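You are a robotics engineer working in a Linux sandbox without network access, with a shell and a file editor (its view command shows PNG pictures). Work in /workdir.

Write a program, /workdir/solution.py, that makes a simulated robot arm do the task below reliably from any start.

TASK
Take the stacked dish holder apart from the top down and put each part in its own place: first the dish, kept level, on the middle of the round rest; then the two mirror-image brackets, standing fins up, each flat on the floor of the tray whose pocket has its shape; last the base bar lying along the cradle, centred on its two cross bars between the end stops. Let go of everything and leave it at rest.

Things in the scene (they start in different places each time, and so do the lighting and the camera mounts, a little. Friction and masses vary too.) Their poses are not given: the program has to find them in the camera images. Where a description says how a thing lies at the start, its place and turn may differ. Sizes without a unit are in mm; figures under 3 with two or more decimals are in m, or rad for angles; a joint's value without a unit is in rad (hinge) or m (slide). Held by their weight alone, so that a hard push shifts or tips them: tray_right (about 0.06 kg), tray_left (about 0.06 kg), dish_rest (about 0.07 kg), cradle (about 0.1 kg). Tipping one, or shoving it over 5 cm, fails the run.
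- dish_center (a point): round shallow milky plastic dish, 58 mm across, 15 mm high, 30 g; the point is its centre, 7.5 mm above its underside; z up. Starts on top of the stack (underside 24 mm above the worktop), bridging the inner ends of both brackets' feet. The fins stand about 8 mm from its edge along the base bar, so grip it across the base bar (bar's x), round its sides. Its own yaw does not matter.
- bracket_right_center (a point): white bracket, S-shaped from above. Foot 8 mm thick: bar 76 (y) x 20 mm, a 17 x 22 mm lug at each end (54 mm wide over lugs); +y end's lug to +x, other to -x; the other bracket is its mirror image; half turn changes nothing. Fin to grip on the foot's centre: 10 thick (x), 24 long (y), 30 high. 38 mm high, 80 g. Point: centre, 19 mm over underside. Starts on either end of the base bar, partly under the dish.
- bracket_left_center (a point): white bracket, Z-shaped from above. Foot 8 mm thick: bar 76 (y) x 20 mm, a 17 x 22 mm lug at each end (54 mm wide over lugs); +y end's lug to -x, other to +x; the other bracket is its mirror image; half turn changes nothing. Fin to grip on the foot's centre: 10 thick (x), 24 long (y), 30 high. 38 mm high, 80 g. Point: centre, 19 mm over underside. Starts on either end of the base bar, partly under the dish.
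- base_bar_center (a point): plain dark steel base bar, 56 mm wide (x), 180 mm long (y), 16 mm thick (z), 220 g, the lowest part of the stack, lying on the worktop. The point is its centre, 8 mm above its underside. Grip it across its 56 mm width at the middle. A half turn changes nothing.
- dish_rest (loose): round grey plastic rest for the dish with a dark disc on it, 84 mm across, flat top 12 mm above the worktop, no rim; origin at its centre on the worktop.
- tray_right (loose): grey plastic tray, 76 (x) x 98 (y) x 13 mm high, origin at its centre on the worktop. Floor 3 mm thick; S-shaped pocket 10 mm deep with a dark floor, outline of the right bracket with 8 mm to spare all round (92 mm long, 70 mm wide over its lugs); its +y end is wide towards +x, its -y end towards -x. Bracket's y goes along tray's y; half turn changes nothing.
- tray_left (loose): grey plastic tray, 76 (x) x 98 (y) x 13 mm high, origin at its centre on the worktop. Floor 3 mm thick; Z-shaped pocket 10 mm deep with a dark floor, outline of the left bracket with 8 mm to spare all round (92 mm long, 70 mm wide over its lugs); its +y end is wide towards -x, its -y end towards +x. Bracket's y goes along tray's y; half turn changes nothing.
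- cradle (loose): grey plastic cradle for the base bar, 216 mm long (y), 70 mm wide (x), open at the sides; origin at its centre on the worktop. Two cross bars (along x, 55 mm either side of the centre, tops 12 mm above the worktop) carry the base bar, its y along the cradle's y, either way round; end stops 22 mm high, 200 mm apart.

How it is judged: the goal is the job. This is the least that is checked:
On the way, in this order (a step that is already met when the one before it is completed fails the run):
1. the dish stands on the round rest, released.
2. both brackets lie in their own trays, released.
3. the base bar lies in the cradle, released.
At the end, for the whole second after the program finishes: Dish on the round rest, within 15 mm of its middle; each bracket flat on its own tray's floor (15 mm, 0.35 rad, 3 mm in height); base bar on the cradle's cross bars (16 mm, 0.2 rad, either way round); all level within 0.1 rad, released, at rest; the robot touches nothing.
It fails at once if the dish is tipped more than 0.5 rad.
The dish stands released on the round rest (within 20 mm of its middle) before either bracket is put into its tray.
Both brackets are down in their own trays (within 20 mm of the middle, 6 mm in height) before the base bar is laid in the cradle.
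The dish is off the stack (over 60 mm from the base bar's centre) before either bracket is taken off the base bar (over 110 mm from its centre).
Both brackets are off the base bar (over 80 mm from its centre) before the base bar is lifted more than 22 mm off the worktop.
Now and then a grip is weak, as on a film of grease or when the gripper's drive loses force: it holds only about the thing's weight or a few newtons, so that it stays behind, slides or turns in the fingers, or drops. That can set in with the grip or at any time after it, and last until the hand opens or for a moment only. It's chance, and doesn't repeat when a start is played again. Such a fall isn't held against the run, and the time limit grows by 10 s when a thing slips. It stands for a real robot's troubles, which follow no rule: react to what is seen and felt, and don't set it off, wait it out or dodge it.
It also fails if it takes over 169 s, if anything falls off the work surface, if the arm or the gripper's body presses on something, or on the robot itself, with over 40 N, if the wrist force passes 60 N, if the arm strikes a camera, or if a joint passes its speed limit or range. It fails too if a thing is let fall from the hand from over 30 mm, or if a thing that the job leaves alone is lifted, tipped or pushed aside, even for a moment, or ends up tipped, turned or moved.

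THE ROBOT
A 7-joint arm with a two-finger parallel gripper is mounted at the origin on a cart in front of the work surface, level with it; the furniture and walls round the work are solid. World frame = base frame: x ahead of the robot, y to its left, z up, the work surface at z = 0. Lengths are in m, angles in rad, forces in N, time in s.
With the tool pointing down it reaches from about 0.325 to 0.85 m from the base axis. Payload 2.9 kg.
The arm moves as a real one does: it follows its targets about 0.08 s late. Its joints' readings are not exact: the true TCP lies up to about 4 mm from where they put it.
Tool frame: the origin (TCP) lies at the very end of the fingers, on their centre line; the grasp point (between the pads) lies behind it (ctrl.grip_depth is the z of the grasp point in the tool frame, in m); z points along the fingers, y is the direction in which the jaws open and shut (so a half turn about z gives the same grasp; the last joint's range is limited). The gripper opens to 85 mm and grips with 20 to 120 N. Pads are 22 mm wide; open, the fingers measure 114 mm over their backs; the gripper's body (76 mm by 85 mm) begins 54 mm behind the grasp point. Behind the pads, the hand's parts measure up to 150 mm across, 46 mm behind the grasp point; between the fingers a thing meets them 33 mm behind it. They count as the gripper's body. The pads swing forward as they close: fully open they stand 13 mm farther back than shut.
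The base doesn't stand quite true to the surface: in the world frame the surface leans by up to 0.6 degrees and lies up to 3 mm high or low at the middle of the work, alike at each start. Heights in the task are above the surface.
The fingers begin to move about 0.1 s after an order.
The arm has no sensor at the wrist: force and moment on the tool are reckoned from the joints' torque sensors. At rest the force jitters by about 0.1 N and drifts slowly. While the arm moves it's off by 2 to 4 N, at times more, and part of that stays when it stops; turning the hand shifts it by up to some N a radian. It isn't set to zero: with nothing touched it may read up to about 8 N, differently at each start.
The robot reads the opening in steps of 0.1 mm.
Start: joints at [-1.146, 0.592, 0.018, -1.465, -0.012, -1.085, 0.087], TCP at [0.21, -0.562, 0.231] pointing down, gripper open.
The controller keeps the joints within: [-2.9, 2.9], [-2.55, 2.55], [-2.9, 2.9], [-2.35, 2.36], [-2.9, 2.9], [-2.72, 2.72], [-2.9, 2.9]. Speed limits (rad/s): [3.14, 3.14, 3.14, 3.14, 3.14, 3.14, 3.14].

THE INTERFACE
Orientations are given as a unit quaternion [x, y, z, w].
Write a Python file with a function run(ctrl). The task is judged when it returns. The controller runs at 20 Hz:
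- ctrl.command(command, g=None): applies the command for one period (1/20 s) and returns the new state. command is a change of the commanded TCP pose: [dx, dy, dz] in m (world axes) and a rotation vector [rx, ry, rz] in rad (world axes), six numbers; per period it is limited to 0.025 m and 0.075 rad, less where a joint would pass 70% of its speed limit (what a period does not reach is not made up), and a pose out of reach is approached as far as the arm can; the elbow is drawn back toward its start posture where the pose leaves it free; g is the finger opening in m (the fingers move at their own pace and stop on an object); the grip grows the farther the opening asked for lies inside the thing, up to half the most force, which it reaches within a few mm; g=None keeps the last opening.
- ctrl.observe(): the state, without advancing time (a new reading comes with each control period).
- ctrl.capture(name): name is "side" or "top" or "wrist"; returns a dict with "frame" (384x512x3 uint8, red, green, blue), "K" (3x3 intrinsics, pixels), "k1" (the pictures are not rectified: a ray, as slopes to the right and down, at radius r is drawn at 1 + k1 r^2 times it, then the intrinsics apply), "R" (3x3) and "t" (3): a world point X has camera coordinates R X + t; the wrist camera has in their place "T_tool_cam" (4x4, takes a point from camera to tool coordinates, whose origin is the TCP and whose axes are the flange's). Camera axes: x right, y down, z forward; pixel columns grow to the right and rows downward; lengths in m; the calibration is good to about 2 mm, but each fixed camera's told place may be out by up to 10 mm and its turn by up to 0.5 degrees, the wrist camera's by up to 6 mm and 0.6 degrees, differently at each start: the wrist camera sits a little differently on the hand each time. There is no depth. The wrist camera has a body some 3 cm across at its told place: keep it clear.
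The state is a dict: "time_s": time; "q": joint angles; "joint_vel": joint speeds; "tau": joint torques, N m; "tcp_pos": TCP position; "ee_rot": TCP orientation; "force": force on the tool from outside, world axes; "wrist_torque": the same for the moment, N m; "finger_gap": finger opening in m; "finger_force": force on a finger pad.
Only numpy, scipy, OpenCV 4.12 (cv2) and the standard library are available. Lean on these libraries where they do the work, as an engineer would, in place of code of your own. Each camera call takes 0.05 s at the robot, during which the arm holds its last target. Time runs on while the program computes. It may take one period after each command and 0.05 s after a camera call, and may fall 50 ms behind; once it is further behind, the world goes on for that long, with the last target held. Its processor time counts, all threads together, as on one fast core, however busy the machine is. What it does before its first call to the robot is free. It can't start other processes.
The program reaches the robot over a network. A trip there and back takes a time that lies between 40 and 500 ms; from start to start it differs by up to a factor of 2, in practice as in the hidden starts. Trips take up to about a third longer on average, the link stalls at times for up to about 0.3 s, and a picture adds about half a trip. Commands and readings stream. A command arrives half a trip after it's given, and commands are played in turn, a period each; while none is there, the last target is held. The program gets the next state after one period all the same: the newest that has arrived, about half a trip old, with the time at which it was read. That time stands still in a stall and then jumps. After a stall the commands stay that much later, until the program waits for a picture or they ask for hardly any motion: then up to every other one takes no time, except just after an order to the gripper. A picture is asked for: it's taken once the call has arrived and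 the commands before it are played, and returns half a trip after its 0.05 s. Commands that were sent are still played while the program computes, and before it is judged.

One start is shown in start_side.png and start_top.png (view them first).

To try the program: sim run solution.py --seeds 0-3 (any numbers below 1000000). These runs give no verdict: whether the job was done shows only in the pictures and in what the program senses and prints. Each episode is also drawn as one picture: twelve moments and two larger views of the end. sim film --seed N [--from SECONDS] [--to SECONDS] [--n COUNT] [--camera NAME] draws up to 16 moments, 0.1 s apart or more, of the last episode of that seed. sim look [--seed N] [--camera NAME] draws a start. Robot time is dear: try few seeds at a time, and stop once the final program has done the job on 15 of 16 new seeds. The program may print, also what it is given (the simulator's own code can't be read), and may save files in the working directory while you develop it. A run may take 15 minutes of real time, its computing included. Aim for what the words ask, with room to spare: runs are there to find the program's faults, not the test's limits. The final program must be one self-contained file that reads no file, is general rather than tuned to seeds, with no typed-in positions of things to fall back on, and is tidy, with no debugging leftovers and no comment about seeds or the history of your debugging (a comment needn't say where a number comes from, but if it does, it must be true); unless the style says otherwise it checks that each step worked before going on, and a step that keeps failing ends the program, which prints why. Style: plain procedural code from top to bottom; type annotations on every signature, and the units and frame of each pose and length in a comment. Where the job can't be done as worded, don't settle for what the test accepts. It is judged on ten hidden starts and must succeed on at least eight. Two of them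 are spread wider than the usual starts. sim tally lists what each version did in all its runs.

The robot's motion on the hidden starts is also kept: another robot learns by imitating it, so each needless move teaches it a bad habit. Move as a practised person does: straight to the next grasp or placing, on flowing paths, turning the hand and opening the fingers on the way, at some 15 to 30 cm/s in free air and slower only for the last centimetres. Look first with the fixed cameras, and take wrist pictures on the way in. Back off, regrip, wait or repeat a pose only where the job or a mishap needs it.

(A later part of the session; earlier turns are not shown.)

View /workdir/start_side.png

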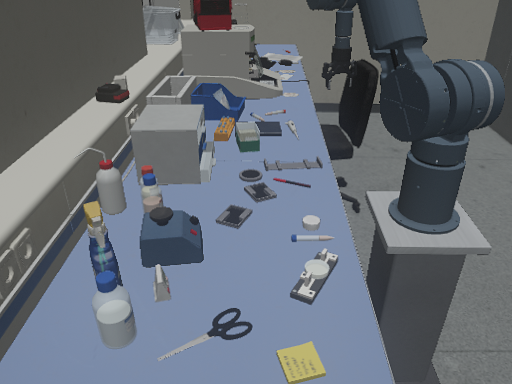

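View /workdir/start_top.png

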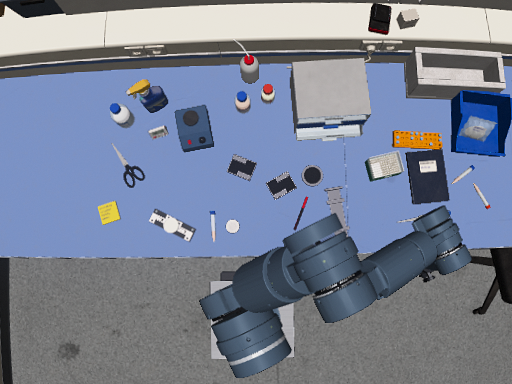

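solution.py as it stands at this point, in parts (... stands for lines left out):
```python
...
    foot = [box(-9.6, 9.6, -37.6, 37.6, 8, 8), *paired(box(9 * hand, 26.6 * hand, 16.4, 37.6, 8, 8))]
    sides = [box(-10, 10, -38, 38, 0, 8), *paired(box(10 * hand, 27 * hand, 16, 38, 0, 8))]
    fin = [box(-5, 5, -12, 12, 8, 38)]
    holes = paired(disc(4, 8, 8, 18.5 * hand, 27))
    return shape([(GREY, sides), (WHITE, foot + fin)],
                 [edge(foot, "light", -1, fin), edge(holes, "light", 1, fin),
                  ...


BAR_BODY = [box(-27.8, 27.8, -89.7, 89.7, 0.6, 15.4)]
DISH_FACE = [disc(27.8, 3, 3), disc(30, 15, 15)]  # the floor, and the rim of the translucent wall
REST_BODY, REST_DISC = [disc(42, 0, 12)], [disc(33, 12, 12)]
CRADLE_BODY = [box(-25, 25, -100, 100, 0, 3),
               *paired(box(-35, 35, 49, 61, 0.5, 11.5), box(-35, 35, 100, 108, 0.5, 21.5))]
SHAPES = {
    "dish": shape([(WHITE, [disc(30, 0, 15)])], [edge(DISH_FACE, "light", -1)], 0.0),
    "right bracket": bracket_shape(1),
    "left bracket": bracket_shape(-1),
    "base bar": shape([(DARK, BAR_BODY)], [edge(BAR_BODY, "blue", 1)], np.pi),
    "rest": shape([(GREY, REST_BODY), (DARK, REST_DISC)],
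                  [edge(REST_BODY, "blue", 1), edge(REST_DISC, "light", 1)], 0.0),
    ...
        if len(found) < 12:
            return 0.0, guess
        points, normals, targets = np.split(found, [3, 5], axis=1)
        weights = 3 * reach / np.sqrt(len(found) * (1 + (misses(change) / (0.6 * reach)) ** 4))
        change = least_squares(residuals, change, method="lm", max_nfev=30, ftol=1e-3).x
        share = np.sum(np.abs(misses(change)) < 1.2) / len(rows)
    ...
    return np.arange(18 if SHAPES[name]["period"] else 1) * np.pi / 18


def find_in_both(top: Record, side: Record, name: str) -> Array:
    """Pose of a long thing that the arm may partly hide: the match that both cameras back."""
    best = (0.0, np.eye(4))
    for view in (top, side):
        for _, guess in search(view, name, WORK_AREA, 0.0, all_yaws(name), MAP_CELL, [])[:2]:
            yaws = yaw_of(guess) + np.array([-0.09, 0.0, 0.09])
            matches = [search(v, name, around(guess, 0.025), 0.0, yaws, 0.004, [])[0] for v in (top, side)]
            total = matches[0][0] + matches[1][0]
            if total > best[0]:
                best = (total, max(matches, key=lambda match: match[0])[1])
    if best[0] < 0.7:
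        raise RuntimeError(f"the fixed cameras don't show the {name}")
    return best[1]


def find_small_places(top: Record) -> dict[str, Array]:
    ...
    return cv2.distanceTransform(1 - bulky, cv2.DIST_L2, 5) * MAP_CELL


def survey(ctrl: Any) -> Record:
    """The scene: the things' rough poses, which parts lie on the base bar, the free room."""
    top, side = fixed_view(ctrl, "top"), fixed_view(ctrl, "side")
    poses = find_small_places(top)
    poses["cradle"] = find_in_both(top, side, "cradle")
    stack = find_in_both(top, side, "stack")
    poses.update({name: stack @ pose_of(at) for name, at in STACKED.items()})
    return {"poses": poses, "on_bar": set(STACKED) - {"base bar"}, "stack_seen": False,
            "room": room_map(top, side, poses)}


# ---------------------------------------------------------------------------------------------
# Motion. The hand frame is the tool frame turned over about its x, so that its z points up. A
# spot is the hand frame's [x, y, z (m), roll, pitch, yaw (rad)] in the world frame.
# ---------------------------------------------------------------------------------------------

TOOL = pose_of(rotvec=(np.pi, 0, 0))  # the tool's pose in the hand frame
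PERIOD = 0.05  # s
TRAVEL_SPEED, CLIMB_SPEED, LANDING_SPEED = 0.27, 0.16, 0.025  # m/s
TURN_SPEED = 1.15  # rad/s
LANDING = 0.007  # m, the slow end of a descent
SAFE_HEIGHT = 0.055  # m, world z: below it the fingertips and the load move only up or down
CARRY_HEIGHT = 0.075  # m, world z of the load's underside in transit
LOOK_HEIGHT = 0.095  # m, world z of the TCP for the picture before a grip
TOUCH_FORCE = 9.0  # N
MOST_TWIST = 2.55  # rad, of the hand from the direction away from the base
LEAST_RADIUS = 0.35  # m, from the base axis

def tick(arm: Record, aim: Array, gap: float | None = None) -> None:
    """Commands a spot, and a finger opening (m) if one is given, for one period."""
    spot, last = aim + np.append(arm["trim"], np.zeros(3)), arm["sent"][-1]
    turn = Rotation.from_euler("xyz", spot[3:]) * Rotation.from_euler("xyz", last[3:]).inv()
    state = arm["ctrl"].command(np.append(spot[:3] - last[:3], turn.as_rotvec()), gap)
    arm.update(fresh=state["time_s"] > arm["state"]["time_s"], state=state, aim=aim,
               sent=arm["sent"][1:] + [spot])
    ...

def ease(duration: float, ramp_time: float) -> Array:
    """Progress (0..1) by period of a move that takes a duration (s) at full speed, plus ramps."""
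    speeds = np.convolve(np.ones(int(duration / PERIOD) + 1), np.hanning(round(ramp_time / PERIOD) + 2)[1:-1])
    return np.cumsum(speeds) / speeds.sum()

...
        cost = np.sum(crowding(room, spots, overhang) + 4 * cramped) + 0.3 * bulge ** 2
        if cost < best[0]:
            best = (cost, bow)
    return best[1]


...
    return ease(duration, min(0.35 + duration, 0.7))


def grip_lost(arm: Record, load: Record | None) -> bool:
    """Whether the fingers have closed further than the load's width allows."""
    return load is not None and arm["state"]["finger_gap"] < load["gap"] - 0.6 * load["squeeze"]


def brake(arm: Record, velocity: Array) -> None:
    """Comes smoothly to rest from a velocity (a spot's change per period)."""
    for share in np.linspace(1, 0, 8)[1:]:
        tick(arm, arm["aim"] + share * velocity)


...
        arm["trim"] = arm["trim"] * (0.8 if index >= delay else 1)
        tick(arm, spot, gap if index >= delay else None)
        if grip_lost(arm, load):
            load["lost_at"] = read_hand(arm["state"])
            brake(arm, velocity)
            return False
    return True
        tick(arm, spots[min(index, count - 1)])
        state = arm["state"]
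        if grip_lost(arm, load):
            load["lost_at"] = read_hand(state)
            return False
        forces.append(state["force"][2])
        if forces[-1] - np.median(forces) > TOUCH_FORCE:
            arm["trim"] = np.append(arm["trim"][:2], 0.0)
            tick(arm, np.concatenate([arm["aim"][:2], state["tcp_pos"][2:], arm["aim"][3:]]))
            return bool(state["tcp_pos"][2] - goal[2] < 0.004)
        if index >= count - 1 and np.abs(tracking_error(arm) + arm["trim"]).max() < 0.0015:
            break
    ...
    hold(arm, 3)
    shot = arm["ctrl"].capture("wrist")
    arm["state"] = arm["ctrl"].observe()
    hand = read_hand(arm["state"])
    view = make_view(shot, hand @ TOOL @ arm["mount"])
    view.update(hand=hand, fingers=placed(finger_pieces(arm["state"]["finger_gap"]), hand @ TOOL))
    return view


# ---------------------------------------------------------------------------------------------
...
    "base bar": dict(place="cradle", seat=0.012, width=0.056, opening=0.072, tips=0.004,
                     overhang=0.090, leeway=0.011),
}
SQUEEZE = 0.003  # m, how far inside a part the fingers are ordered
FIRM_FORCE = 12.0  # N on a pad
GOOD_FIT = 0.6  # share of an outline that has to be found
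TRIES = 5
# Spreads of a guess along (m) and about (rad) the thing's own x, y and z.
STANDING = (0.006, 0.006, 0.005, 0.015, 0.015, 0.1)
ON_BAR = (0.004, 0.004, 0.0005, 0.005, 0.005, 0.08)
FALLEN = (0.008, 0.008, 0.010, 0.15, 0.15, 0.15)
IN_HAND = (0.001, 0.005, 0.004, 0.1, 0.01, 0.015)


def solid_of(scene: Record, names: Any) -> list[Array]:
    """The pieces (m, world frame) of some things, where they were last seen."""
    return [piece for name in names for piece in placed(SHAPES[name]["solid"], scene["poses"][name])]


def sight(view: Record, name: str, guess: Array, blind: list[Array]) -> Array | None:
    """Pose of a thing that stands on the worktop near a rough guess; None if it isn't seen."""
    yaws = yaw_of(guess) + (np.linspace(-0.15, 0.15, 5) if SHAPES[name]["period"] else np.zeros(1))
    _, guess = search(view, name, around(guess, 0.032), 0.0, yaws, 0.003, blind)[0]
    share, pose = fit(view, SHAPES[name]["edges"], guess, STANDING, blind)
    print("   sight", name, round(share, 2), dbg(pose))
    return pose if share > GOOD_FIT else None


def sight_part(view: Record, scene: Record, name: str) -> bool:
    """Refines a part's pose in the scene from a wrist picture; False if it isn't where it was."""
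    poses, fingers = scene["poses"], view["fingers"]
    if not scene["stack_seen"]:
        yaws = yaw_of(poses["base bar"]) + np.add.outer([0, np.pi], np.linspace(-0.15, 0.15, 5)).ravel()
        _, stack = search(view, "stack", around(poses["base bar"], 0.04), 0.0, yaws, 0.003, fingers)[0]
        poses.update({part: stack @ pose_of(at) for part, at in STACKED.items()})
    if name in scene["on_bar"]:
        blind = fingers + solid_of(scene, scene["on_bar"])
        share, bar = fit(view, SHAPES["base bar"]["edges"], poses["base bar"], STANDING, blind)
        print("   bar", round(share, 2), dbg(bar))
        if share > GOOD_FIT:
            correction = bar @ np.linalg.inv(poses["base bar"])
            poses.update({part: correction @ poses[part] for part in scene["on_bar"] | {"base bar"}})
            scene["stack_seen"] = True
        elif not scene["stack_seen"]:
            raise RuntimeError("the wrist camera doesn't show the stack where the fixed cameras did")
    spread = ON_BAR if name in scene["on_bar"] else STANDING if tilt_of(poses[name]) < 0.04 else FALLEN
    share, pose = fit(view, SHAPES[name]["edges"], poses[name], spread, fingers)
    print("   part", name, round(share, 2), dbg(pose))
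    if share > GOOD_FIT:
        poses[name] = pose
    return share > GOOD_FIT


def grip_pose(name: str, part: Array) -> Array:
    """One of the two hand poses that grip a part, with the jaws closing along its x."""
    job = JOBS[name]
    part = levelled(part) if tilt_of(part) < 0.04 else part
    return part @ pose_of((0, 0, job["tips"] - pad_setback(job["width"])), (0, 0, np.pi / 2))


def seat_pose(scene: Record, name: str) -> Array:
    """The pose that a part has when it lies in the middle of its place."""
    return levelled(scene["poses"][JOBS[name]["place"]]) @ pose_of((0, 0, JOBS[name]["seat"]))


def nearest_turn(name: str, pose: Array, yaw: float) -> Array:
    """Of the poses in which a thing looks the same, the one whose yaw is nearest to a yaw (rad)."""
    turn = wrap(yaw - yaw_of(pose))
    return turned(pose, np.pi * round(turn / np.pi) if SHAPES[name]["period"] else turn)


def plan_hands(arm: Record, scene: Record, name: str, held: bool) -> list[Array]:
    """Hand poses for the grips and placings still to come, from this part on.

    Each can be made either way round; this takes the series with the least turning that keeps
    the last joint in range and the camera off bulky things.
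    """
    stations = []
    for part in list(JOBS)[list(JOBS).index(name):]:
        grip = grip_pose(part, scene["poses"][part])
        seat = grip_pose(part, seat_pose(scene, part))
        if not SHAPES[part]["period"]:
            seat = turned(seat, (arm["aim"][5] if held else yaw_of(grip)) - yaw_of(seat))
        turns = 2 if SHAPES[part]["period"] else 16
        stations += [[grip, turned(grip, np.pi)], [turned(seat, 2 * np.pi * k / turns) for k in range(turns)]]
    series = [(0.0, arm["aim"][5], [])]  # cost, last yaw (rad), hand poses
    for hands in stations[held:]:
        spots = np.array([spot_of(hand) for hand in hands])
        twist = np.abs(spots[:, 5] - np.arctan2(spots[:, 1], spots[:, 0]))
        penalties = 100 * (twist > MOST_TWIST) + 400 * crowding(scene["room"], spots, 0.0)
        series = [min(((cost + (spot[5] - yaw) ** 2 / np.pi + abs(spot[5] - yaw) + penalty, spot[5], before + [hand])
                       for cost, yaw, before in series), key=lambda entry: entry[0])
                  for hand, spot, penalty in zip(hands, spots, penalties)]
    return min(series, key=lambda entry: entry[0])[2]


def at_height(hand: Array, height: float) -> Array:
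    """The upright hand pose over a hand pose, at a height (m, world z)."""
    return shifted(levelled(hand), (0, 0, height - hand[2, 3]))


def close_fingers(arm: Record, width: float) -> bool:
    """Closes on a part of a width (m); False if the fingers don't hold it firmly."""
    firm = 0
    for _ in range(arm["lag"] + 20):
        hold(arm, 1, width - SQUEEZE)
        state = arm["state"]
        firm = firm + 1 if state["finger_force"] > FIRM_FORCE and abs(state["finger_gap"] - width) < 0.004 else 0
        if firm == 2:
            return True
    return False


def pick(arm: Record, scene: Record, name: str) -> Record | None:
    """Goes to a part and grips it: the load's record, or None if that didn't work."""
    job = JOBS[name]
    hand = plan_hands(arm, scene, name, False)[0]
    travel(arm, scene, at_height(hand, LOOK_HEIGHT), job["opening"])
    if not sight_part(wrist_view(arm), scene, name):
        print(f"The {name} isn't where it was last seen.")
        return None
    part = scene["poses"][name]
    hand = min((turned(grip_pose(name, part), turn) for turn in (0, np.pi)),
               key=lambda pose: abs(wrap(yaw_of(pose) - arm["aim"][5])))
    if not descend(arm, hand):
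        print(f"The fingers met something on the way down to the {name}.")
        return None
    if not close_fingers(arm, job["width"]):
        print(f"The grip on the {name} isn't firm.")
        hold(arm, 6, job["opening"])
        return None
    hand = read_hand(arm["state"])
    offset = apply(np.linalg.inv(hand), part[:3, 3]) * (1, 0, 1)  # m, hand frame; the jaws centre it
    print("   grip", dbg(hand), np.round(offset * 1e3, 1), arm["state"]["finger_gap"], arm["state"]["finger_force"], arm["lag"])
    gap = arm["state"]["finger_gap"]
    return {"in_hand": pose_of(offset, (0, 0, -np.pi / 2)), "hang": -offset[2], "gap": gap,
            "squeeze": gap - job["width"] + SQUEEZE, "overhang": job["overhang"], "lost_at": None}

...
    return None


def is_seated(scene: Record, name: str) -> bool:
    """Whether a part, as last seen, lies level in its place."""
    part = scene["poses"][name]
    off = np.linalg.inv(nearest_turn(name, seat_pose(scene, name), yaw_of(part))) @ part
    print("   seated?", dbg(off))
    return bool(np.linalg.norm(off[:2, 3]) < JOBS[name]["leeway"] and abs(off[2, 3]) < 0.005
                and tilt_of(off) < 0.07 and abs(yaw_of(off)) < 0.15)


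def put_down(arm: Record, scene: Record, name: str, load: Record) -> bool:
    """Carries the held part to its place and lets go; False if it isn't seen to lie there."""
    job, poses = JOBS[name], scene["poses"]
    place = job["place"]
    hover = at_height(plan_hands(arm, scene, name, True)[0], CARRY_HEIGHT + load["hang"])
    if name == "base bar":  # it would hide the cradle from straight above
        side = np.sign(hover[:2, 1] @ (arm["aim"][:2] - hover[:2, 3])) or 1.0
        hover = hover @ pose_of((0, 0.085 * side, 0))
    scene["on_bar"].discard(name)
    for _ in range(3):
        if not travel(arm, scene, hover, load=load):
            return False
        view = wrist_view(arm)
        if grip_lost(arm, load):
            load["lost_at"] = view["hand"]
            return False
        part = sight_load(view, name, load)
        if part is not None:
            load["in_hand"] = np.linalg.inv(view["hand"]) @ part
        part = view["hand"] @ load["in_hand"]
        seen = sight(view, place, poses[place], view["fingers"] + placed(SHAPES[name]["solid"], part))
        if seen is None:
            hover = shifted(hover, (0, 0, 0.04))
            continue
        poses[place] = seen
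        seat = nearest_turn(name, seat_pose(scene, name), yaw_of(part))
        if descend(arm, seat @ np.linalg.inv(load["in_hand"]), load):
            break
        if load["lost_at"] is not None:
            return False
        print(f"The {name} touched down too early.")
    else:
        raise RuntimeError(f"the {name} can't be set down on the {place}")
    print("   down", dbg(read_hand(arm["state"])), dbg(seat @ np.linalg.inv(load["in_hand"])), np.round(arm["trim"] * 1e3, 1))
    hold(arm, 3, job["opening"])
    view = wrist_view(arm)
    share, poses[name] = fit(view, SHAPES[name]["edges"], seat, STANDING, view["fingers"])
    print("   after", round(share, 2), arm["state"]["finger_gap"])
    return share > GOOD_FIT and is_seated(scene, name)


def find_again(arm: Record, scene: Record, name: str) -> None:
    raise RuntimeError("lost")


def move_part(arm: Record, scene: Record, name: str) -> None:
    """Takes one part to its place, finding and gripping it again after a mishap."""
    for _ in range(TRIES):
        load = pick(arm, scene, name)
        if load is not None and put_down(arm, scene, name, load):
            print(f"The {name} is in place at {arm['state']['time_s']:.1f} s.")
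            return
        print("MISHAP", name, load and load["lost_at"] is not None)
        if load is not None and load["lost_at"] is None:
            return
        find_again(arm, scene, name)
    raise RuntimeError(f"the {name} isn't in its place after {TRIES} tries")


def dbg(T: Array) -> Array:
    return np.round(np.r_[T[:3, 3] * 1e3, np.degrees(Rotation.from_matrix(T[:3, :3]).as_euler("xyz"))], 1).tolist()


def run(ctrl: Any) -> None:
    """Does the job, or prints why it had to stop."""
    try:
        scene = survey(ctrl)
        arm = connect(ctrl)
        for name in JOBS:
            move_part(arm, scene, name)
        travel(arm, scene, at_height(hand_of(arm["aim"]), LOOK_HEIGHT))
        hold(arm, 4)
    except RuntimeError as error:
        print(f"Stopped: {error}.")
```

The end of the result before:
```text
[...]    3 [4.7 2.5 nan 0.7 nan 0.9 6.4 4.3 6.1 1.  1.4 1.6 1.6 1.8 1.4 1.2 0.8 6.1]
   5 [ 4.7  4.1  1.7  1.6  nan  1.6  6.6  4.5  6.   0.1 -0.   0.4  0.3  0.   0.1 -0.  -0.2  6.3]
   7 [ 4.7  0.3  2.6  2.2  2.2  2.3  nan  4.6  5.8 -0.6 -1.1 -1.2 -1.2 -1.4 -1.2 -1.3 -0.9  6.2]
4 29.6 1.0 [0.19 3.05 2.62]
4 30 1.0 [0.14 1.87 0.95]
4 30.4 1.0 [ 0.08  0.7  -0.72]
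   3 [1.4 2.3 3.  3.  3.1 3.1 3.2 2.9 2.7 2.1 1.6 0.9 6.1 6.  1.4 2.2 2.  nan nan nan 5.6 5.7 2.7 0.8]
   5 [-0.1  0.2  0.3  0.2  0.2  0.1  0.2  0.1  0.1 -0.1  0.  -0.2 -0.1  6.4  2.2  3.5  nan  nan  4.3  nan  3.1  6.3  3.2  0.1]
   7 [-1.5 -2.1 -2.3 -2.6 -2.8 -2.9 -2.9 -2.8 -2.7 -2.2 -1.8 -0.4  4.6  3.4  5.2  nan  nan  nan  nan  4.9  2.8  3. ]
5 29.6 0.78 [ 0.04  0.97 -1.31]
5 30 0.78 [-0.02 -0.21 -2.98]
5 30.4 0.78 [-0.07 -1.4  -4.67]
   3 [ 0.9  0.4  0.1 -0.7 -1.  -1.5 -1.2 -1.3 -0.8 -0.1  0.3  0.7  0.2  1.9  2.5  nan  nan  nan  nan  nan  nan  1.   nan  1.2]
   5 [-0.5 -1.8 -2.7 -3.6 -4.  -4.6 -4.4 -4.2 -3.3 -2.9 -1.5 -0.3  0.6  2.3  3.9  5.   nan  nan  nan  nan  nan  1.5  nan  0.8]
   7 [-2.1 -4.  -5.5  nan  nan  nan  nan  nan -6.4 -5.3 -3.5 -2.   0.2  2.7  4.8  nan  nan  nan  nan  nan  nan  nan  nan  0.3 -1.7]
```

```bash
cd /workdir; python3 - <<'E'
s=open('solution.py').read()
def rep(a,b,n=1):
    global s
    assert s.count(a)>=1,a
    s=s.replace(a,b)
def cut(a,b,new):
    global s
    i=s.index(a);j=s.index(b,i);s=s[:i]+new+s[j:]
rep("disc(4, 8, 8, 18.5 * hand, 27)","disc(4, 8, 8, 19 * hand, 27)")
rep("DISH_FACE = [disc(27.8, 3, 3), disc(30, 15, 15)]  # the floor, and the rim of the translucent wall","BAR_MARKS = [box(-6, 6, -15, 15, 16, 16), *paired(disc(4.4, 16, 16, 20, 80), disc(4.4, 16, 16, -20, 80))]")
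rep('[edge(DISH_FACE, "light", -1)]','[edge([disc(30, 15, 15)], "light", -1)]')
rep('[edge(BAR_BODY, "blue", 1)]','[edge(BAR_BODY, "blue", 1), edge(BAR_MARKS, "light", -1)]')
rep("[disc(42, 0, 12)]","[disc(41.7, 0, 11.5)]")
rep("weights = 3 * reach /","weights = reach /")
rep('''def find_in_both(top: Record, side: Record, name: str) -> Array:
    """Pose of a long thing that the arm may partly hide: the match that both cameras back."""
    best = (0.0, np.eye(4))''','''def find_in_both(top: Record, side: Record, name: str) -> tuple[Array, bool]:
    """Pose of a long thing that the arm may partly hide, and whether the top camera gave it.

    The match that both cameras back is taken, from the camera that sees it better.
    """
    best = (0.0, np.eye(4), True)''')
rep('''            total = matches[0][0] + matches[1][0]
            if total > best[0]:
                best = (total, max(matches, key=lambda match: match[0])[1])
''','''            (top_score, top_pose), (side_score, side_pose) = matches
            from_top = top_score > side_score - 0.03
            if top_score + side_score > best[0]:
                best = (top_score + side_score, top_pose if from_top else side_pose, from_top)
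''')
rep('''{name}")
    return best[1]''','''{name}")
    return best[1], best[2]''')
cut("def survey","# -------",'''def survey(ctrl: Any) -> Record:
    """The scene as the fixed cameras show it.

    poses: where each thing was last seen. rough: for the things that the wrist camera hasn't
    seen yet, whether the top camera placed them. on_bar: the parts that lie on the base bar as
    they started. heights: measured heights of the worktop (m, world z). room: see room_map.
    """
    top, side = fixed_view(ctrl, "top"), fixed_view(ctrl, "side")
    poses = find_small_places(top)
    rough = dict.fromkeys(poses, True)
    poses["cradle"], rough["cradle"] = find_in_both(top, side, "cradle")
    stack, rough["base bar"] = find_in_both(top, side, "stack")
    poses.update({name: stack @ pose_of(at) for name, at in STACKED.items()})
    return {"poses": poses, "rough": rough, "on_bar": set(STACKED) - {"base bar"}, "heights": [0.0],
            "room": room_map(top, side, poses)}


''')
rep('''arm["sent"][-1]
    turn =''','''arm["sent"][-1]
    spot = last + np.clip(spot - last, -LONGEST_STEP, LONGEST_STEP)
    turn =''')
rep("TURN_SPEED = 1.15  # rad/s","TURN_SPEED = 1.15  # rad/s\nLONGEST_STEP = np.array([0.02, 0.02, 0.014, 0.07, 0.07, 0.07])  # a spot's change per period")
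rep("int(duration / PERIOD) + 1)","int(max(duration, 0) / PERIOD) + 1)")
rep('''            tick(arm, np.concatenate([arm["aim"][:2], state["tcp_pos"][2:], arm["aim"][3:]]))
''','''            arm["aim"] = np.concatenate([arm["aim"][:2], state["tcp_pos"][2:], arm["aim"][3:]])
            hold(arm, 2)
''')
rep('''    hand = read_hand(arm["state"])
    view = make_view''','''    hand = read_hand(arm["state"])
    spot = spot_of(hand)
    if np.any(np.abs(spot - arm["sent"][-1]) > (0.012, 0.012, 0.012, 0.04, 0.04, 0.04)):
        arm.update(aim=spot, sent=[spot] * len(arm["sent"]), trim=np.zeros(3))  # a limit cut a move short
    view = make_view''')
cut("SQUEEZE =","def grip_pose",'''SQUEEZE = 0.003  # m, how far inside a part the fingers are ordered
FIRM_FORCE = 25.0  # N on a pad
RELEASE_GAP = 0.001  # m left under a part as it is let go, so that the stiff arm doesn't press
GOOD_FIT = 0.55  # share of an outline that has to be found
TRIES = 7
# Spreads of a guess along (m) and about (rad) the thing's own x, y and z.
STANDING = (0.006, 0.006, 0.0015, 0.012, 0.012, 0.1)
ON_BAR = (0.004, 0.004, 0.0005, 0.005, 0.005, 0.08)
RELEASED = (0.005, 0.005, 0.003, 0.02, 0.02, 0.05)
FALLEN = (0.010, 0.010, 0.012, 0.15, 0.15, 0.15)
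GRIPPED = (0.001, 0.004, 0.0003, 0.003, 0.003, 0.01)
SLIPPED = (0.001, 0.006, 0.006, 0.15, 0.005, 0.015)


def solid_of(scene: Record, names: Any) -> list[Array]:
    """The pieces (m, world frame) of some things, where they were last seen."""
    return [piece for name in names for piece in placed(SHAPES[name]["solid"], scene["poses"][name])]


def is_level(name: str, pose: Array) -> bool:
    """Whether a part's tilt in a pose's parent frame is too small to be told from none."""
    return tilt_of(pose) * JOBS[name]["overhang"] < 0.003


def note_standing(scene: Record, name: str, pose: Array) -> None:
    """Notes the wrist camera's pose of a thing on the worktop.

    The first time, the things that the same fixed camera placed are moved by its error too.
    """
    poses, rough = scene["poses"], scene["rough"]
    if name in rough:
        source, error = rough.pop(name), (pose - poses[name])[:3, 3] * (1, 1, 0)
        poses.update({other: shifted(poses[other], error) for other in rough if rough[other] == source})
        scene["heights"].append(pose[2, 3])
    poses[name] = pose


def sight_place(view: Record, scene: Record, name: str, blind: list[Array]) -> bool:
    """Refines the pose of the rest, a tray or the cradle; False if it isn't seen."""
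    guess, surface = scene["poses"][name], np.mean(scene["heights"])
    yaws = yaw_of(guess) + (np.linspace(-0.15, 0.15, 5) if SHAPES[name]["period"] else np.zeros(1))
    _, guess = search(view, name, around(guess, 0.032), surface, yaws, 0.003, blind)[0]
    share, pose = fit(view, SHAPES[name]["edges"], guess, STANDING, blind)
    print("   sight", name, round(share, 2), dbg(pose), "dz", dz(pose), "moved", dbg(np.linalg.inv(scene["poses"][name]) @ pose)[:2])
    if share > GOOD_FIT:
        note_standing(scene, name, pose)
    return share > GOOD_FIT


def sight_stack(view: Record, scene: Record) -> None:
    """Refines the base bar's pose and moves the parts on it along.

    The first look also tells at which end each bracket lies.
    """
    poses, fingers = scene["poses"], view["fingers"]
    bar, first = poses["base bar"], "base bar" in scene["rough"]
    if first:
        yaws = yaw_of(bar) + np.add.outer([0, np.pi], np.linspace(-0.15, 0.15, 5)).ravel()
        print("   ends", [round(search(view, "stack", around(bar, 0.04), 0.0, y, 0.003, fingers)[0][0], 3) for y in (yaws[:5], yaws[5:])])
        _, bar = search(view, "stack", around(bar, 0.04), 0.0, yaws, 0.003, fingers)[0]
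        poses.update({part: bar @ pose_of(STACKED[part]) for part in scene["on_bar"]})
    share, seen = fit(view, SHAPES["base bar"]["edges"], bar, RELEASED, fingers + solid_of(scene, scene["on_bar"]))
    print("   bar", round(share, 2), dbg(seen), "dz", dz(seen))
    if share > GOOD_FIT:
        poses.update({part: seen @ np.linalg.inv(bar) @ poses[part] for part in scene["on_bar"]})
        note_standing(scene, "base bar", seen)
    elif first:
        raise RuntimeError("the wrist camera doesn't show the stack where the fixed cameras did")


def sight_part(view: Record, scene: Record, name: str) -> bool:
    """Refines a part's pose; False if it isn't where it was last seen."""
    if name in scene["on_bar"]:
        sight_stack(view, scene)
    guess = scene["poses"][name]
    spread = ON_BAR if name in scene["on_bar"] else RELEASED if is_level(name, guess) else FALLEN
    share, pose = fit(view, SHAPES[name]["edges"], guess, spread, view["fingers"])
    print("   part", name, round(share, 2), dbg(pose))
    if share > GOOD_FIT:
        scene["poses"][name] = pose
    return share > GOOD_FIT


def sight_load(view: Record, name: str, load: Record) -> None:
    """Updates the held part's pose in the hand, in which it may have slid or turned."""
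    edges, to_hand = SHAPES[name]["edges"], np.linalg.inv(view["hand"])
    gripped = view["hand"] @ load["in_hand"]
    share, pose = fit(view, edges, gripped, GRIPPED, view["fingers"])
    print("   load", round(share, 2), dbg(to_hand @ pose))
    for slide, pitch in itertools.product((0, -0.007, -0.014), (0, 0.25, -0.25)):
        guess = view["hand"] @ pose_of((0, 0, slide), (0, pitch, 0)) @ load["in_hand"]
        loose_share, loose = fit(view, edges, guess, SLIPPED, view["fingers"])
        print("     loose", round(loose_share, 2), dbg(to_hand @ loose))
        change = np.linalg.inv(gripped) @ loose
        if loose_share > share and (change[2, 3] < -0.002 or not is_level(name, change)):
            share, pose = loose_share, loose
        if share > 0.7:
            break
    if share > GOOD_FIT:
        load["in_hand"] = to_hand @ pose
        load["hang"] = -load["in_hand"][2, 3]


def free_dish_yaw(view: Record, dish: Array) -> float:
    """The dish's yaw (rad) whose grip has the most bare worktop under the fingers."""
    tips = np.array([(side * x, y, 0) for side in (1, -1) for x in (0.036, 0.044, 0.052) for y in (-0.016, 0, 0.016)])
    turns = np.linspace(-np.pi / 2, np.pi / 2, 13)
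    yaws = yaw_of(view["hand"]) - np.pi / 2 + turns
    pixels = np.array([project(view, apply(pose_of(dish[:3, 3], (0, 0, yaw)), tips)) for yaw in yaws])
    bare = ramp(sample(view["blue"], pixels), 0.4, 0.75).mean(axis=1)
    return float(yaws[np.argmax(bare - 0.1 * np.abs(turns))])


def search_part(view: Record, scene: Record, name: str) -> Array | None:
    """Pose of a part that lies anywhere under the hand, maybe tilted; None if it isn't seen."""
    others = [part for part in JOBS if part not in (name, "base bar")]
    blind = view["fingers"] + solid_of(scene, others)
    best = (GOOD_FIT + 0.1, None)
    for _, pose in search(view, name, around(view["hand"], 0.15), 0.01, all_yaws(name), 0.004, blind):
        for _ in range(2):
            share, pose = fit(view, SHAPES[name]["edges"], pose, FALLEN, view["fingers"])
        print("   search", round(share, 2), dbg(pose))
        if share > best[0] and -0.009 < pose[2, 3] < 0.045 and tilt_of(pose) < 0.6:
            best = (share, pose)
        if best[0] > 0.85:
            break
    pose = best[1]
    if pose is not None and name == "dish":
        pose = nearest_turn(name, pose, free_dish_yaw(view, pose))
    return pose


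''')
rep("part = levelled(part) if tilt_of(part) < 0.04 else part","part = levelled(part) if is_level(name, part) else part")
cut("def close_fingers","def dbg",'''def is_seated(scene: Record, name: str) -> bool:
    """Whether a part, as last seen, lies level in its place."""
    part = scene["poses"][name]
    off = np.linalg.inv(nearest_turn(name, seat_pose(scene, name), yaw_of(part))) @ part
    if np.linalg.norm(off[:2, 3]) < .05: print("   seated?", dbg(off))
    return bool(np.linalg.norm(off[:2, 3]) < JOBS[name]["leeway"] and abs(off[2, 3]) < 0.006
                and tilt_of(off) < 0.085 and abs(yaw_of(off)) < 0.15)


def close_fingers(arm: Record, width: float) -> bool:
    """Closes on a part of a width (m); False if the fingers don't hold it firmly."""
    firm = 0
    for _ in range(arm["lag"] + 18):
        hold(arm, 1, width - SQUEEZE)
        state = arm["state"]
        firm = firm + 1 if state["finger_force"] > FIRM_FORCE and abs(state["finger_gap"] - width) < 0.004 else 0
        if firm == 2:
            return True
    return False


def grip(arm: Record, scene: Record, name: str) -> Record | None:
    """Goes down to a part from above it and grips it; None if that didn't work.

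    The load's record holds its pose in the hand frame, how far (m) it hangs below the TCP and
    sticks out along the hand's x, the opening (m) below which it is gone and where it was lost.
    """
    job, part = JOBS[name], scene["poses"][name]
    hand = min((turned(grip_pose(name, part), turn) for turn in (0, np.pi)),
               key=lambda pose: abs(wrap(yaw_of(pose) - arm["aim"][5])))
    lowest = np.mean(scene["heights"]) + 0.0015 - pad_setback(job["width"])  # m, world z of the TCP
    if not descend(arm, shifted(hand, (0, 0, max(lowest - hand[2, 3], 0)))):
        print(f"The fingers met something on the way down to the {name}.")
        return None
    for _ in range(2):
        if close_fingers(arm, job["width"]):
            break
        print(f"The grip on the {name} isn't firm.", arm["state"]["finger_gap"], arm["state"]["finger_force"])
        between = arm["state"]["finger_force"] > 0.1
        hold(arm, 7, job["opening"])
        if not between:
            return None
    else:
        return None
    offset = apply(np.linalg.inv(read_hand(arm["state"])), part[:3, 3]) * (1, 0, 1)  # m, hand frame
    print("   grip", np.round((arm["state"]["tcp_pos"] - hand[:3, 3]) * 1e3, 1), np.round(offset * 1e3, 1), round(arm["state"]["finger_gap"], 4), round(arm["state"]["finger_force"]), arm["lag"])
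    return {"in_hand": pose_of(offset, (0, 0, -np.pi / 2)), "hang": -offset[2], "overhang": job["overhang"],
            "empty_gap": job["width"] - SQUEEZE + 0.0005, "lost_at": None}


def carry(arm: Record, scene: Record, name: str, load: Record) -> bool:
    """Carries the held part to its place and lowers it there; False if it is lost on the way."""
    place = JOBS[name]["place"]
    hover = at_height(plan_hands(arm, scene, name, True)[0], CARRY_HEIGHT + load["hang"])
    if name == "base bar":  # from straight above, it would hide the cradle
        side = np.sign(hover[:2, 1] @ (arm["aim"][:2] - hover[:2, 3])) or 1.0
        hover = hover @ pose_of((0, 0.09 * side, 0))
    for _ in range(3):
        if not travel(arm, scene, hover, load=load):
            return False
        view = wrist_view(arm)
        if grip_lost(arm, load):
            return False
        sight_load(view, name, load)
        part = view["hand"] @ load["in_hand"]
        if not sight_place(view, scene, place, view["fingers"] + placed(SHAPES[name]["solid"], part)):
            print(f"The {place} isn't where it was last seen.")
            hover = shifted(hover, (0, 0, 0.04))
            continue
        seat = shifted(nearest_turn(name, seat_pose(scene, name), yaw_of(part)), (0, 0, RELEASE_GAP))
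        if descend(arm, seat @ np.linalg.inv(load["in_hand"]), load):
            scene["poses"][name] = seat
            return True
        if load["lost_at"] is not None:
            return False
        print(f"The {name} touched down too early.")
    raise RuntimeError(f"the {name} can't be set down on the {place}")


def release(arm: Record, scene: Record, name: str) -> bool:
    """Lets go of a part; False if it isn't seen to lie in its place."""
    hold(arm, 3, JOBS[name]["opening"])
    view = wrist_view(arm)
    share, pose = fit(view, SHAPES[name]["edges"], scene["poses"][name], RELEASED, view["fingers"])
    print("   after", round(share, 2), arm["state"]["finger_gap"], np.round((arm["state"]["tcp_pos"] - arm["aim"][:3]) * 1e3, 1))
    if share > GOOD_FIT:
        scene["poses"][name] = pose
    return share > GOOD_FIT and is_seated(scene, name)


def find_again(arm: Record, scene: Record, name: str, spot: Array) -> None:
    """Finds a part that isn't where it was thought to be, looking first over a spot (m, world xy)."""
    scene["on_bar"].discard(name)
    searched = []
    for _ in range(3):
        twist = np.clip(arm["aim"][5] - np.arctan2(spot[1], spot[0]), -MOST_TWIST, MOST_TWIST)
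        over = pose_of((*spot, SEARCH_HEIGHT), (0, 0, np.arctan2(spot[1], spot[0]) + twist))
        travel(arm, scene, over, JOBS[name]["opening"])
        pose = search_part(wrist_view(arm), scene, name)
        if pose is not None:
            scene["poses"][name] = pose
            return
        searched.append(spot)
        others = solid_of(scene, [part for part in JOBS if part != name])
        matches = search(fixed_view(arm["ctrl"], "top"), name, WORK_AREA, 0.0, all_yaws(name), MAP_CELL, others)
        spots = [pose[:2, 3] for _, pose in matches
                 if min(np.linalg.norm(pose[:2, 3] - old) for old in searched) > 0.04]
        if not spots:
            break
        spot = spots[0]
    raise RuntimeError(f"the {name} isn't seen lying anywhere in a way that it can be gripped")


def move_part(arm: Record, scene: Record, name: str) -> None:
    """Takes one part to its place, finding and gripping it again after a mishap."""
    for _ in range(TRIES):
        hand = plan_hands(arm, scene, name, False)[0]
        travel(arm, scene, at_height(hand, max(LOOK_HEIGHT, hand[2, 3] + 0.06)), JOBS[name]["opening"])
        spot = hand[:2, 3]
        if not sight_part(wrist_view(arm), scene, name):
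            print(f"The {name} isn't where it was last seen.")
        elif is_seated(scene, name):
            return
        elif (load := grip(arm, scene, name)) is None:
            continue
        elif not carry(arm, scene, name, load):
            print(f"The {name} slipped out of the fingers.", arm["state"]["time_s"], dbg(load["lost_at"]))
            spot = load["lost_at"][:2, 3]
        elif release(arm, scene, name):
            return
        else:
            print(f"The {name} isn't seen to lie in its place.")
            spot = scene["poses"][name][:2, 3]
        find_again(arm, scene, name, spot)
        if is_seated(scene, name):
            return
    raise RuntimeError(f"the {name} isn't in its place after {TRIES} tries")


def dz(T: Array) -> float:
    return round(T[2, 3] * 1e3 - (-1.0 - 4.3 * (T[0, 3] - .42) - 5 * (T[1, 3] + .02)), 1)


''')
rep('''            move_part(arm, scene, name)
''','''            move_part(arm, scene, name)
            scene["on_bar"].discard(name)
            print(f"The {name} is in its place after {arm['state']['time_s']:.1f} s.")
''')
cut("def grip_lost","def brake",'''def grip_lost(arm: Record, load: Record | None) -> bool:
    """Whether the fingers have closed on nothing; notes the hand pose at which that was felt."""
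    if load is None or arm["state"]["finger_gap"] > load["empty_gap"]:
        return False
    load["lost_at"] = read_hand(arm["state"])
    return True


''')
rep('''            load["lost_at"] = read_hand(arm["state"])
            brake''','''            brake''')
rep('''            load["lost_at"] = read_hand(state)
''','')
rep("TOUCH_FORCE =","SEARCH_HEIGHT = 0.14  # m, world z of the TCP while it looks for a lost part\nTOUCH_FORCE =")
rep("        grip = grip_pose(part, scene","        pick = grip_pose(part, scene")
rep("yaw_of(grip))","yaw_of(pick))");rep("[[grip, turned(grip, np.pi)]","[[pick, turned(pick, np.pi)]")
open('solution.py','w').write(s)
E
cat solution.py wrap.txt > devrun.py; sim run devrun.py --seeds 2-5
```

```text
seed 2: ran (49.83 s, 0.59 s of it while the program computed)
  peaks (forces smoothed over 0.04 s; joint_speed as a share of its limit): {'wrist_N': 47.55, 'joint_speed': 0.46}
  printed:
    data/r002.pkl
       ends [0.667, 0.726]
       bar 1.0 [488.6, 265.2, -2.1, -0.1, 0.1, -102.4] dz 0.6
       part dish 0.87 [489.7, 266.0, 21.9, -0.1, 0.1, -102.0]
       grip [3.9 2.4 0.8] [-3.3 -0.   0.6] 0.0562 65 4
    The dish slipped out of the fingers. 8.1 [489.5, 265.7, 46.5, -0.4, 0.3, -12.1]
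       search 0.0 [446.3, 179.3, 10.0, 0.0, 0.0, 0.0]
       search 0.88 [484.3, 264.4, 20.4, 0.5, 1.0, 1.5]
       part dish 0.9 [484.9, 264.8, 21.0, -1.1, 0.1, -102.4]
       grip [-0.4  0.7  0.1] [ 0.5 -0.   1.2] 0.0564 64 4
       load 1.0 [2.0, -0.3, 1.4, -0.1, 0.0, -90.0]
         loose 1.0 [1.9, -0.3, 1.4, -0.5, -0.0, -90.0]
       sight rest 1.0 [685.4, 43.3, -2.2, -0.0, 0.1, -0.2] dz 0.2 moved [-3.2, 7.0]
       after 1.0 0.078 [-0.1 -0.9 -0.1]
       seated? [1.5, -1.4, 0.2, -0.2, -0.2, 0.0]
    The dish is in its place after 16.6 s.
       bar 0.96 [488.6, 267.4, -2.5, -0.3, 0.1, -102.2] dz 0.2
       part right bracket 0.92 [538.7, 257.4, 13.1, -0.3, 0.1, -102.5]
       grip [-0.5  1.2  0.2] [  0.8  -0.  -14.1] 0.0088 60 4
       load 0.93 [0.8, -0.3, -14.1, 0.0, 0.0, -90.1]
         loose 0.92 [0.9, -0.3, -14.1, 0.1, 0.0, -90.1]
       sight right tray 1.0 [577.8, -109.4, -3.2, 0.0, -0.0, 169.3] dz -1.9 moved [-0.5, 0.5]
       after 0.91 0.03195 [-2.5 -0.  -4. ]
       seated? [1.4, 0.6, 0.4, 0.3, -0.2, -0.1]
    The right bracket is in its place after 26.1 s.
       bar 1.0 [487.1, 264.2, -3.7, -0.4, 0.1, -102.2] dz -1.0
       part left bracket 0.9 [438.9, 275.5, 12.7, -0.4, 0.1, -100.7]
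       grip [2.9 2.2 0.6] [ -2.5  -0.  -14.5] 0.0088 59 4
       load 0.9 [-1.2, -0.5, -14.5, -0.0, 0.0, -90.0]
         loose 0.84 [-1.5, -0.4, -13.3, -2.0, -0.0, -90.1]
       sight left tray 1.0 [490.7, -21.9, -3.7, 0.0, -0.0, 157.3] dz -2.4 moved [-1.0, 0.2]
       after 0.92 0.03195 [1.5 0.1 0.4]
       seated? [1.0, 1.0, 2.7, 0.0, 0.1, -0.6]
    The left bracket is in its place after 36.4 s.
       part base bar 1.0 [488.3, 266.4, -4.4, -0.5, -0.0, -102.1]
       grip [ 0.1 -0.2 -0.5] [-0.2  0.   0.9] 0.0546 68 5
       load 0.7 [1.1, -0.3, 0.9, 0.0, 0.0, -90.1]
         loose 0.77 [0.8, -0.2, 2.4, -1.1, 0.0, -90.1]
         loose 0.75 [0.7, -0.2, 2.4, -1.3, -0.0, -90.2]
         loose 0.76 [0.9, -0.2, 2.4, -0.6, 0.0, -90.1]
         loose 0.77 [0.8, -0.2, 2.3, -1.0, 0.0, -90.1]
         loose 0.75 [0.7, -0.2, 2.3, -1.3, -0.0, -90.2]
         loose 0.77 [0.9, -0.2, 2.2, -0.5, 0.0, -90.1]
         loose 0.76 [0.8, -0.2, 2.0, -0.8, 0.0, -90.1]
         loose 0.75 [0.7, -0.2, 2.2, -1.2, -0.0, -90.2]
         loose 0.7 [1.1, -0.3, 1.2, 0.2, 0.0, -90.1]
       sight cradle 0.89 [485.9, -237.9, -3.4, 0.1, -0.3, 74.5] dz -3.2 moved [0.1, -0.2]
       after 0.69 0.072 [-0.8  1.6  0.1]
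       seated? [-1.1, -1.3, 2.0, -0.3, 0.0, -0.1]
    The base bar is in its place after 47.2 s.
seed 3: ran (41.55 s, 0.53 s of it while the program computed)
  peaks (forces smoothed over 0.04 s; joint_speed as a share of its limit): {'wrist_N': 32.69, 'joint_speed': 0.42}
  printed:
    data/r003.pkl
       ends [0.733, 0.683]
       bar 0.99 [478.8, -237.8, 0.1, 0.1, 0.1, 76.3] dz 0.2
       part dish 0.9 [477.9, -237.1, 24.1, 0.1, 0.1, 76.3]
       grip [ 3.8 -1.9  1.2] [-4.2  0.   0.2] 0.057 64 6
       load 0.91 [-3.2, 0.2, 0.2, -0.0, 0.0, -90.0]
         loose 0.91 [-3.7, 0.2, -0.3, -0.7, 0.0, -90.0]
       sight rest 0.98 [472.3, 65.7, -1.5, 0.0, 0.1, 0.3] dz 0.2 moved [-3.5, -1.5]
       after 1.0 0.078 [-3.3 -0.  -0.4]
       seated? [1.0, -3.5, 0.4, -0.3, 0.1, 0.0]
    The dish is in its place after 10.6 s.
       bar 1.0 [478.2, -237.5, -1.4, 0.2, 0.1, 76.5] dz -1.3
       part right bracket 0.9 [429.2, -226.4, 14.8, 0.2, 0.1, 76.2]
       grip [-1.9  1.7 -0.7] [  2.3  -0.  -13.3] 0.0088 63 6
       load 0.84 [2.8, 0.2, -13.3, -0.0, -0.0, -90.0]
         loose 0.94 [2.6, 0.2, -13.1, -1.1, -0.0, -90.0]
       sight right tray 1.0 [529.7, -46.4, -2.5, 0.0, -0.0, 22.1] dz -1.2 moved [1.3, -0.6]
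       after 0.81 0.03195 [-1.1 -0.2 -2.4]
       seated? [0.3, 0.5, 1.0, 0.1, 0.1, 0.3]
    The right bracket is in its place after 19.4 s.
       bar 0.99 [478.5, -234.9, -2.6, 0.4, 0.0, 76.4] dz -2.4
       part left bracket 0.9 [527.2, -246.6, 13.0, 0.4, 0.0, 75.5]
       grip [-2.1  0.8 -0.2] [  2.2  -0.  -13.8] 0.0088 59 6
       load 0.89 [2.2, 0.3, -13.8, -0.0, 0.0, -89.8]
         loose 0.93 [2.6, 0.1, -11.7, -0.7, 0.0, -89.8]
       sight left tray 1.0 [678.0, -9.3, -2.6, -0.0, -0.0, 152.8] dz -0.5 moved [-1.7, 2.3]
       after 0.82 0.03195 [2.8 0.2 0.4]
       seated? [1.5, 1.9, 1.2, 0.2, 0.1, -0.5]
    The left bracket is in its place after 28.2 s.
       part base bar 0.99 [479.1, -236.5, -1.4, 0.5, -0.0, 76.7]
       grip [ 0.9 -0.5  0.1] [-1.   0.   0.3] 0.0544 66 6
       load 0.89 [0.4, 0.1, 0.2, -0.0, 0.0, -90.0]
         loose 0.92 [0.1, 0.0, 1.2, -1.3, 0.0, -90.0]
       sight cradle 0.78 [406.0, 332.2, -2.5, 0.1, 0.3, 78.4] dz 0.2 moved [3.3, 1.6]
       after 0.74 0.072 [ 0.1 -1.9 -0.3]
       seated? [1.0, 0.5, -1.2, -0.6, -0.0, -0.2]
    The base bar is in its place after 38.8 s.
seed 4: ran (42.23 s, 1.06 s of it while the program computed)
  peaks (forces smoothed over 0.04 s; joint_speed as a share of its limit): {'wrist_N': 33.48, 'joint_speed': 0.33}
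  printed:
    data/r001.pkl
       ends [0.751, 0.688]
       bar 0.98 [473.2, 283.5, -2.0, 0.2, 0.0, 134.9] dz 0.8
       part dish 0.94 [473.4, 281.1, 22.0, 0.3, 0.0, 135.0]
       grip [2.3 1.6 0.8] [-2.8  0.   0.5] 0.0564 66 3
       load 1.0 [-0.7, 0.2, 0.5, -0.0, 0.0, -90.0]
         loose 1.0 [-1.2, 0.2, -0.0, -0.7, 0.1, -90.0]
       sight rest 0.98 [524.2, 181.7, -2.6, -0.1, 0.1, 0.1] dz -0.1 moved [4.0, 2.2]
       after 1.0 0.078 [ 0.6  0.4 -0.5]
       seated? [0.3, 0.9, 0.0, -0.4, 0.3, -0.0]
    The dish is in its place after 11.4 s.
       bar 1.0 [473.1, 283.4, -3.2, 0.3, -0.0, 134.9] dz -0.4
       part right bracket 0.95 [439.3, 248.8, 13.2, 0.4, 0.0, 134.7]
       grip [ 2.8  2.4 -0.2] [ -3.8   0.  -13.7] 0.0088 60 4
       load 0.84 [-2.6, 0.5, -13.7, -0.0, -0.0, -90.0]
         loose 0.91 [-2.9, 0.4, -12.0, -2.9, 0.0, -89.8]
       sight right tray 1.0 [530.0, -157.5, -2.6, -0.0, 0.0, -0.2] dz -1.8 moved [1.7, -3.2]
       after 0.87 0.03195 [ 1.4 -0.3 -0.2]
       seated? [2.0, -0.1, 2.2, 0.1, 0.1, 0.4]
    The right bracket is in its place after 20.0 s.
       bar 1.0 [473.7, 282.6, -3.2, 0.6, -0.1, 134.9] dz -0.4
       part left bracket 0.93 [510.5, 318.8, 12.3, 0.6, -0.1, 136.3]
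       grip [ 0.4 -0.  -1.5] [ -0.3   0.  -12.4] 0.009 61 4
       load 0.88 [0.4, 0.2, -12.4, -0.0, 0.0, -89.8]
         loose 0.89 [0.6, 0.1, -11.5, -0.5, 0.0, -89.6]
       sight left tray 1.0 [426.5, 34.9, -1.9, 0.0, -0.0, 171.5] dz -0.6 moved [-0.4, -0.5]
       after 0.88 0.03195 [-5.  -1.2 -0.9]
       seated? [-3.3, -0.8, 1.5, 0.2, 0.3, -0.2]
    The left bracket is in its place after 29.2 s.
       part base bar 1.0 [473.1, 283.6, -3.8, 0.7, -0.2, 135.0]
       grip [ 1.   0.4 -0.7] [-1.   0.   1.1] 0.0544 67 4
       load 0.81 [0.2, 0.2, 1.1, -0.0, 0.0, -89.8]
         loose 0.82 [-0.1, 0.1, 1.9, -1.7, 0.0, -89.9]
       sight cradle 0.88 [434.3, -317.7, -3.3, 0.1, -0.4, 79.1] dz -3.7 moved [-3.7, 5.1]
       after 0.72 0.072 [-0.5 -0.4 -0.5]
       seated? [0.4, -1.0, 1.1, -0.4, 0.1, -0.2]
    The base bar is in its place after 39.5 s.
seed 5: ran (44.79 s, 0.8 s of it while the program computed)
  peaks (forces smoothed over 0.04 s; joint_speed as a share of its limit): {'wrist_N': 14.64, 'joint_speed': 0.24}
  printed:
    data/r004.pkl
       ends [0.679, 0.748]
       bar 0.99 [369.1, -360.2, -0.4, -0.2, 0.1, -177.9] dz -1.3
       part dish 0.87 [369.3, -361.2, 23.6, -0.2, 0.1, -177.4]
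       grip [-0.5 -0.2 -0.1] [-0.2  0.   1.4] 0.0564 67 7
       load 0.46 [2.9, -0.0, 1.4, 0.0, 0.0, -90.0]
         loose 1.0 [0.5, -0.2, -4.0, -1.2, -0.0, -90.0]
       sight rest 0.99 [430.2, 97.7, -1.2, 0.1, 0.0, -0.0] dz 0.4 moved [-1.9, -3.2]
       after 1.0 0.078 [-0.7  0.  -0.2]
       seated? [1.0, 0.3, -0.4, 0.0, -0.4, -0.0]
    The dish is in its place after 10.4 s.
       bar 0.99 [370.6, -360.5, -0.3, -0.2, 0.0, -177.8] dz -1.2
       part right bracket 0.92 [371.6, -411.4, 15.6, -0.2, -0.0, -177.8]
       grip [-0.4  0.3  0.2] [  0.3   0.  -14.2] 0.0088 59 6
       load 0.83 [0.7, -0.2, -14.1, -0.0, -0.0, -90.2]
         loose 0.88 [1.5, -0.0, -11.9, 0.3, -0.0, -90.2]
       sight right tray 1.0 [604.8, 64.0, -2.2, 0.0, 0.0, 9.9] dz 0.0 moved [-0.9, 2.5]
       after 0.88 0.03195 [-1.6 -1.1 -0.9]
       seated? [2.0, 1.5, 1.2, 0.4, -0.4, 0.1]
    The right bracket is in its place after 21.2 s.
       bar 1.0 [369.0, -361.5, -1.9, -0.1, 0.0, -177.9] dz -2.8
       part left bracket 0.94 [366.3, -312.8, 14.3, -0.1, 0.0, -178.5]
       grip [-2.4  2.8 -0.4] [  2.9   0.  -13.6] 0.009 59 6
       load 0.81 [1.8, -0.2, -13.5, -0.0, 0.0, -89.9]
         loose 0.89 [2.4, -0.4, -11.1, -0.2, 0.0, -90.0]
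       sight left tray 1.0 [505.7, -144.3, -1.8, 0.0, 0.0, 21.0] dz -1.1 moved [4.5, -1.9]
       after 0.87 0.03195 [-2.   0.4  0.1]
       seated? [1.0, -0.8, 2.2, 0.2, -0.1, -0.7]
    The left bracket is in its place after 30.4 s.
       part base bar 0.99 [370.6, -359.8, -0.6, -0.3, -0.1, -177.7]
       grip [-0.1  0.4 -1.4] [0.4 0.  1.8] 0.0546 68 6
       load 0.92 [2.7, -0.2, 1.8, -0.0, 0.0, -90.1]
         loose 0.92 [2.4, -0.1, 2.6, -1.3, 0.0, -90.2]
       sight cradle 0.61 [412.9, 388.0, -2.7, 0.1, 0.3, 73.9] dz 0.4 moved [-5.6, 6.6]
       after 0.72 0.072 [1.2 2.7 0.9]
       seated? [-2.4, 1.1, -0.7, -0.3, -0.0, -0.1]
    The base bar is in its place after 42.1 s.
seed 2 drawn, picture: /workdir/pics/film_9_2.png
seed 3 drawn, picture: /workdir/pics/film_9_3.png
seed 4 drawn, picture: /workdir/pics/film_9_4.png
seed 5 drawn, picture: /workdir/pics/film_9_5.png
4 run
```

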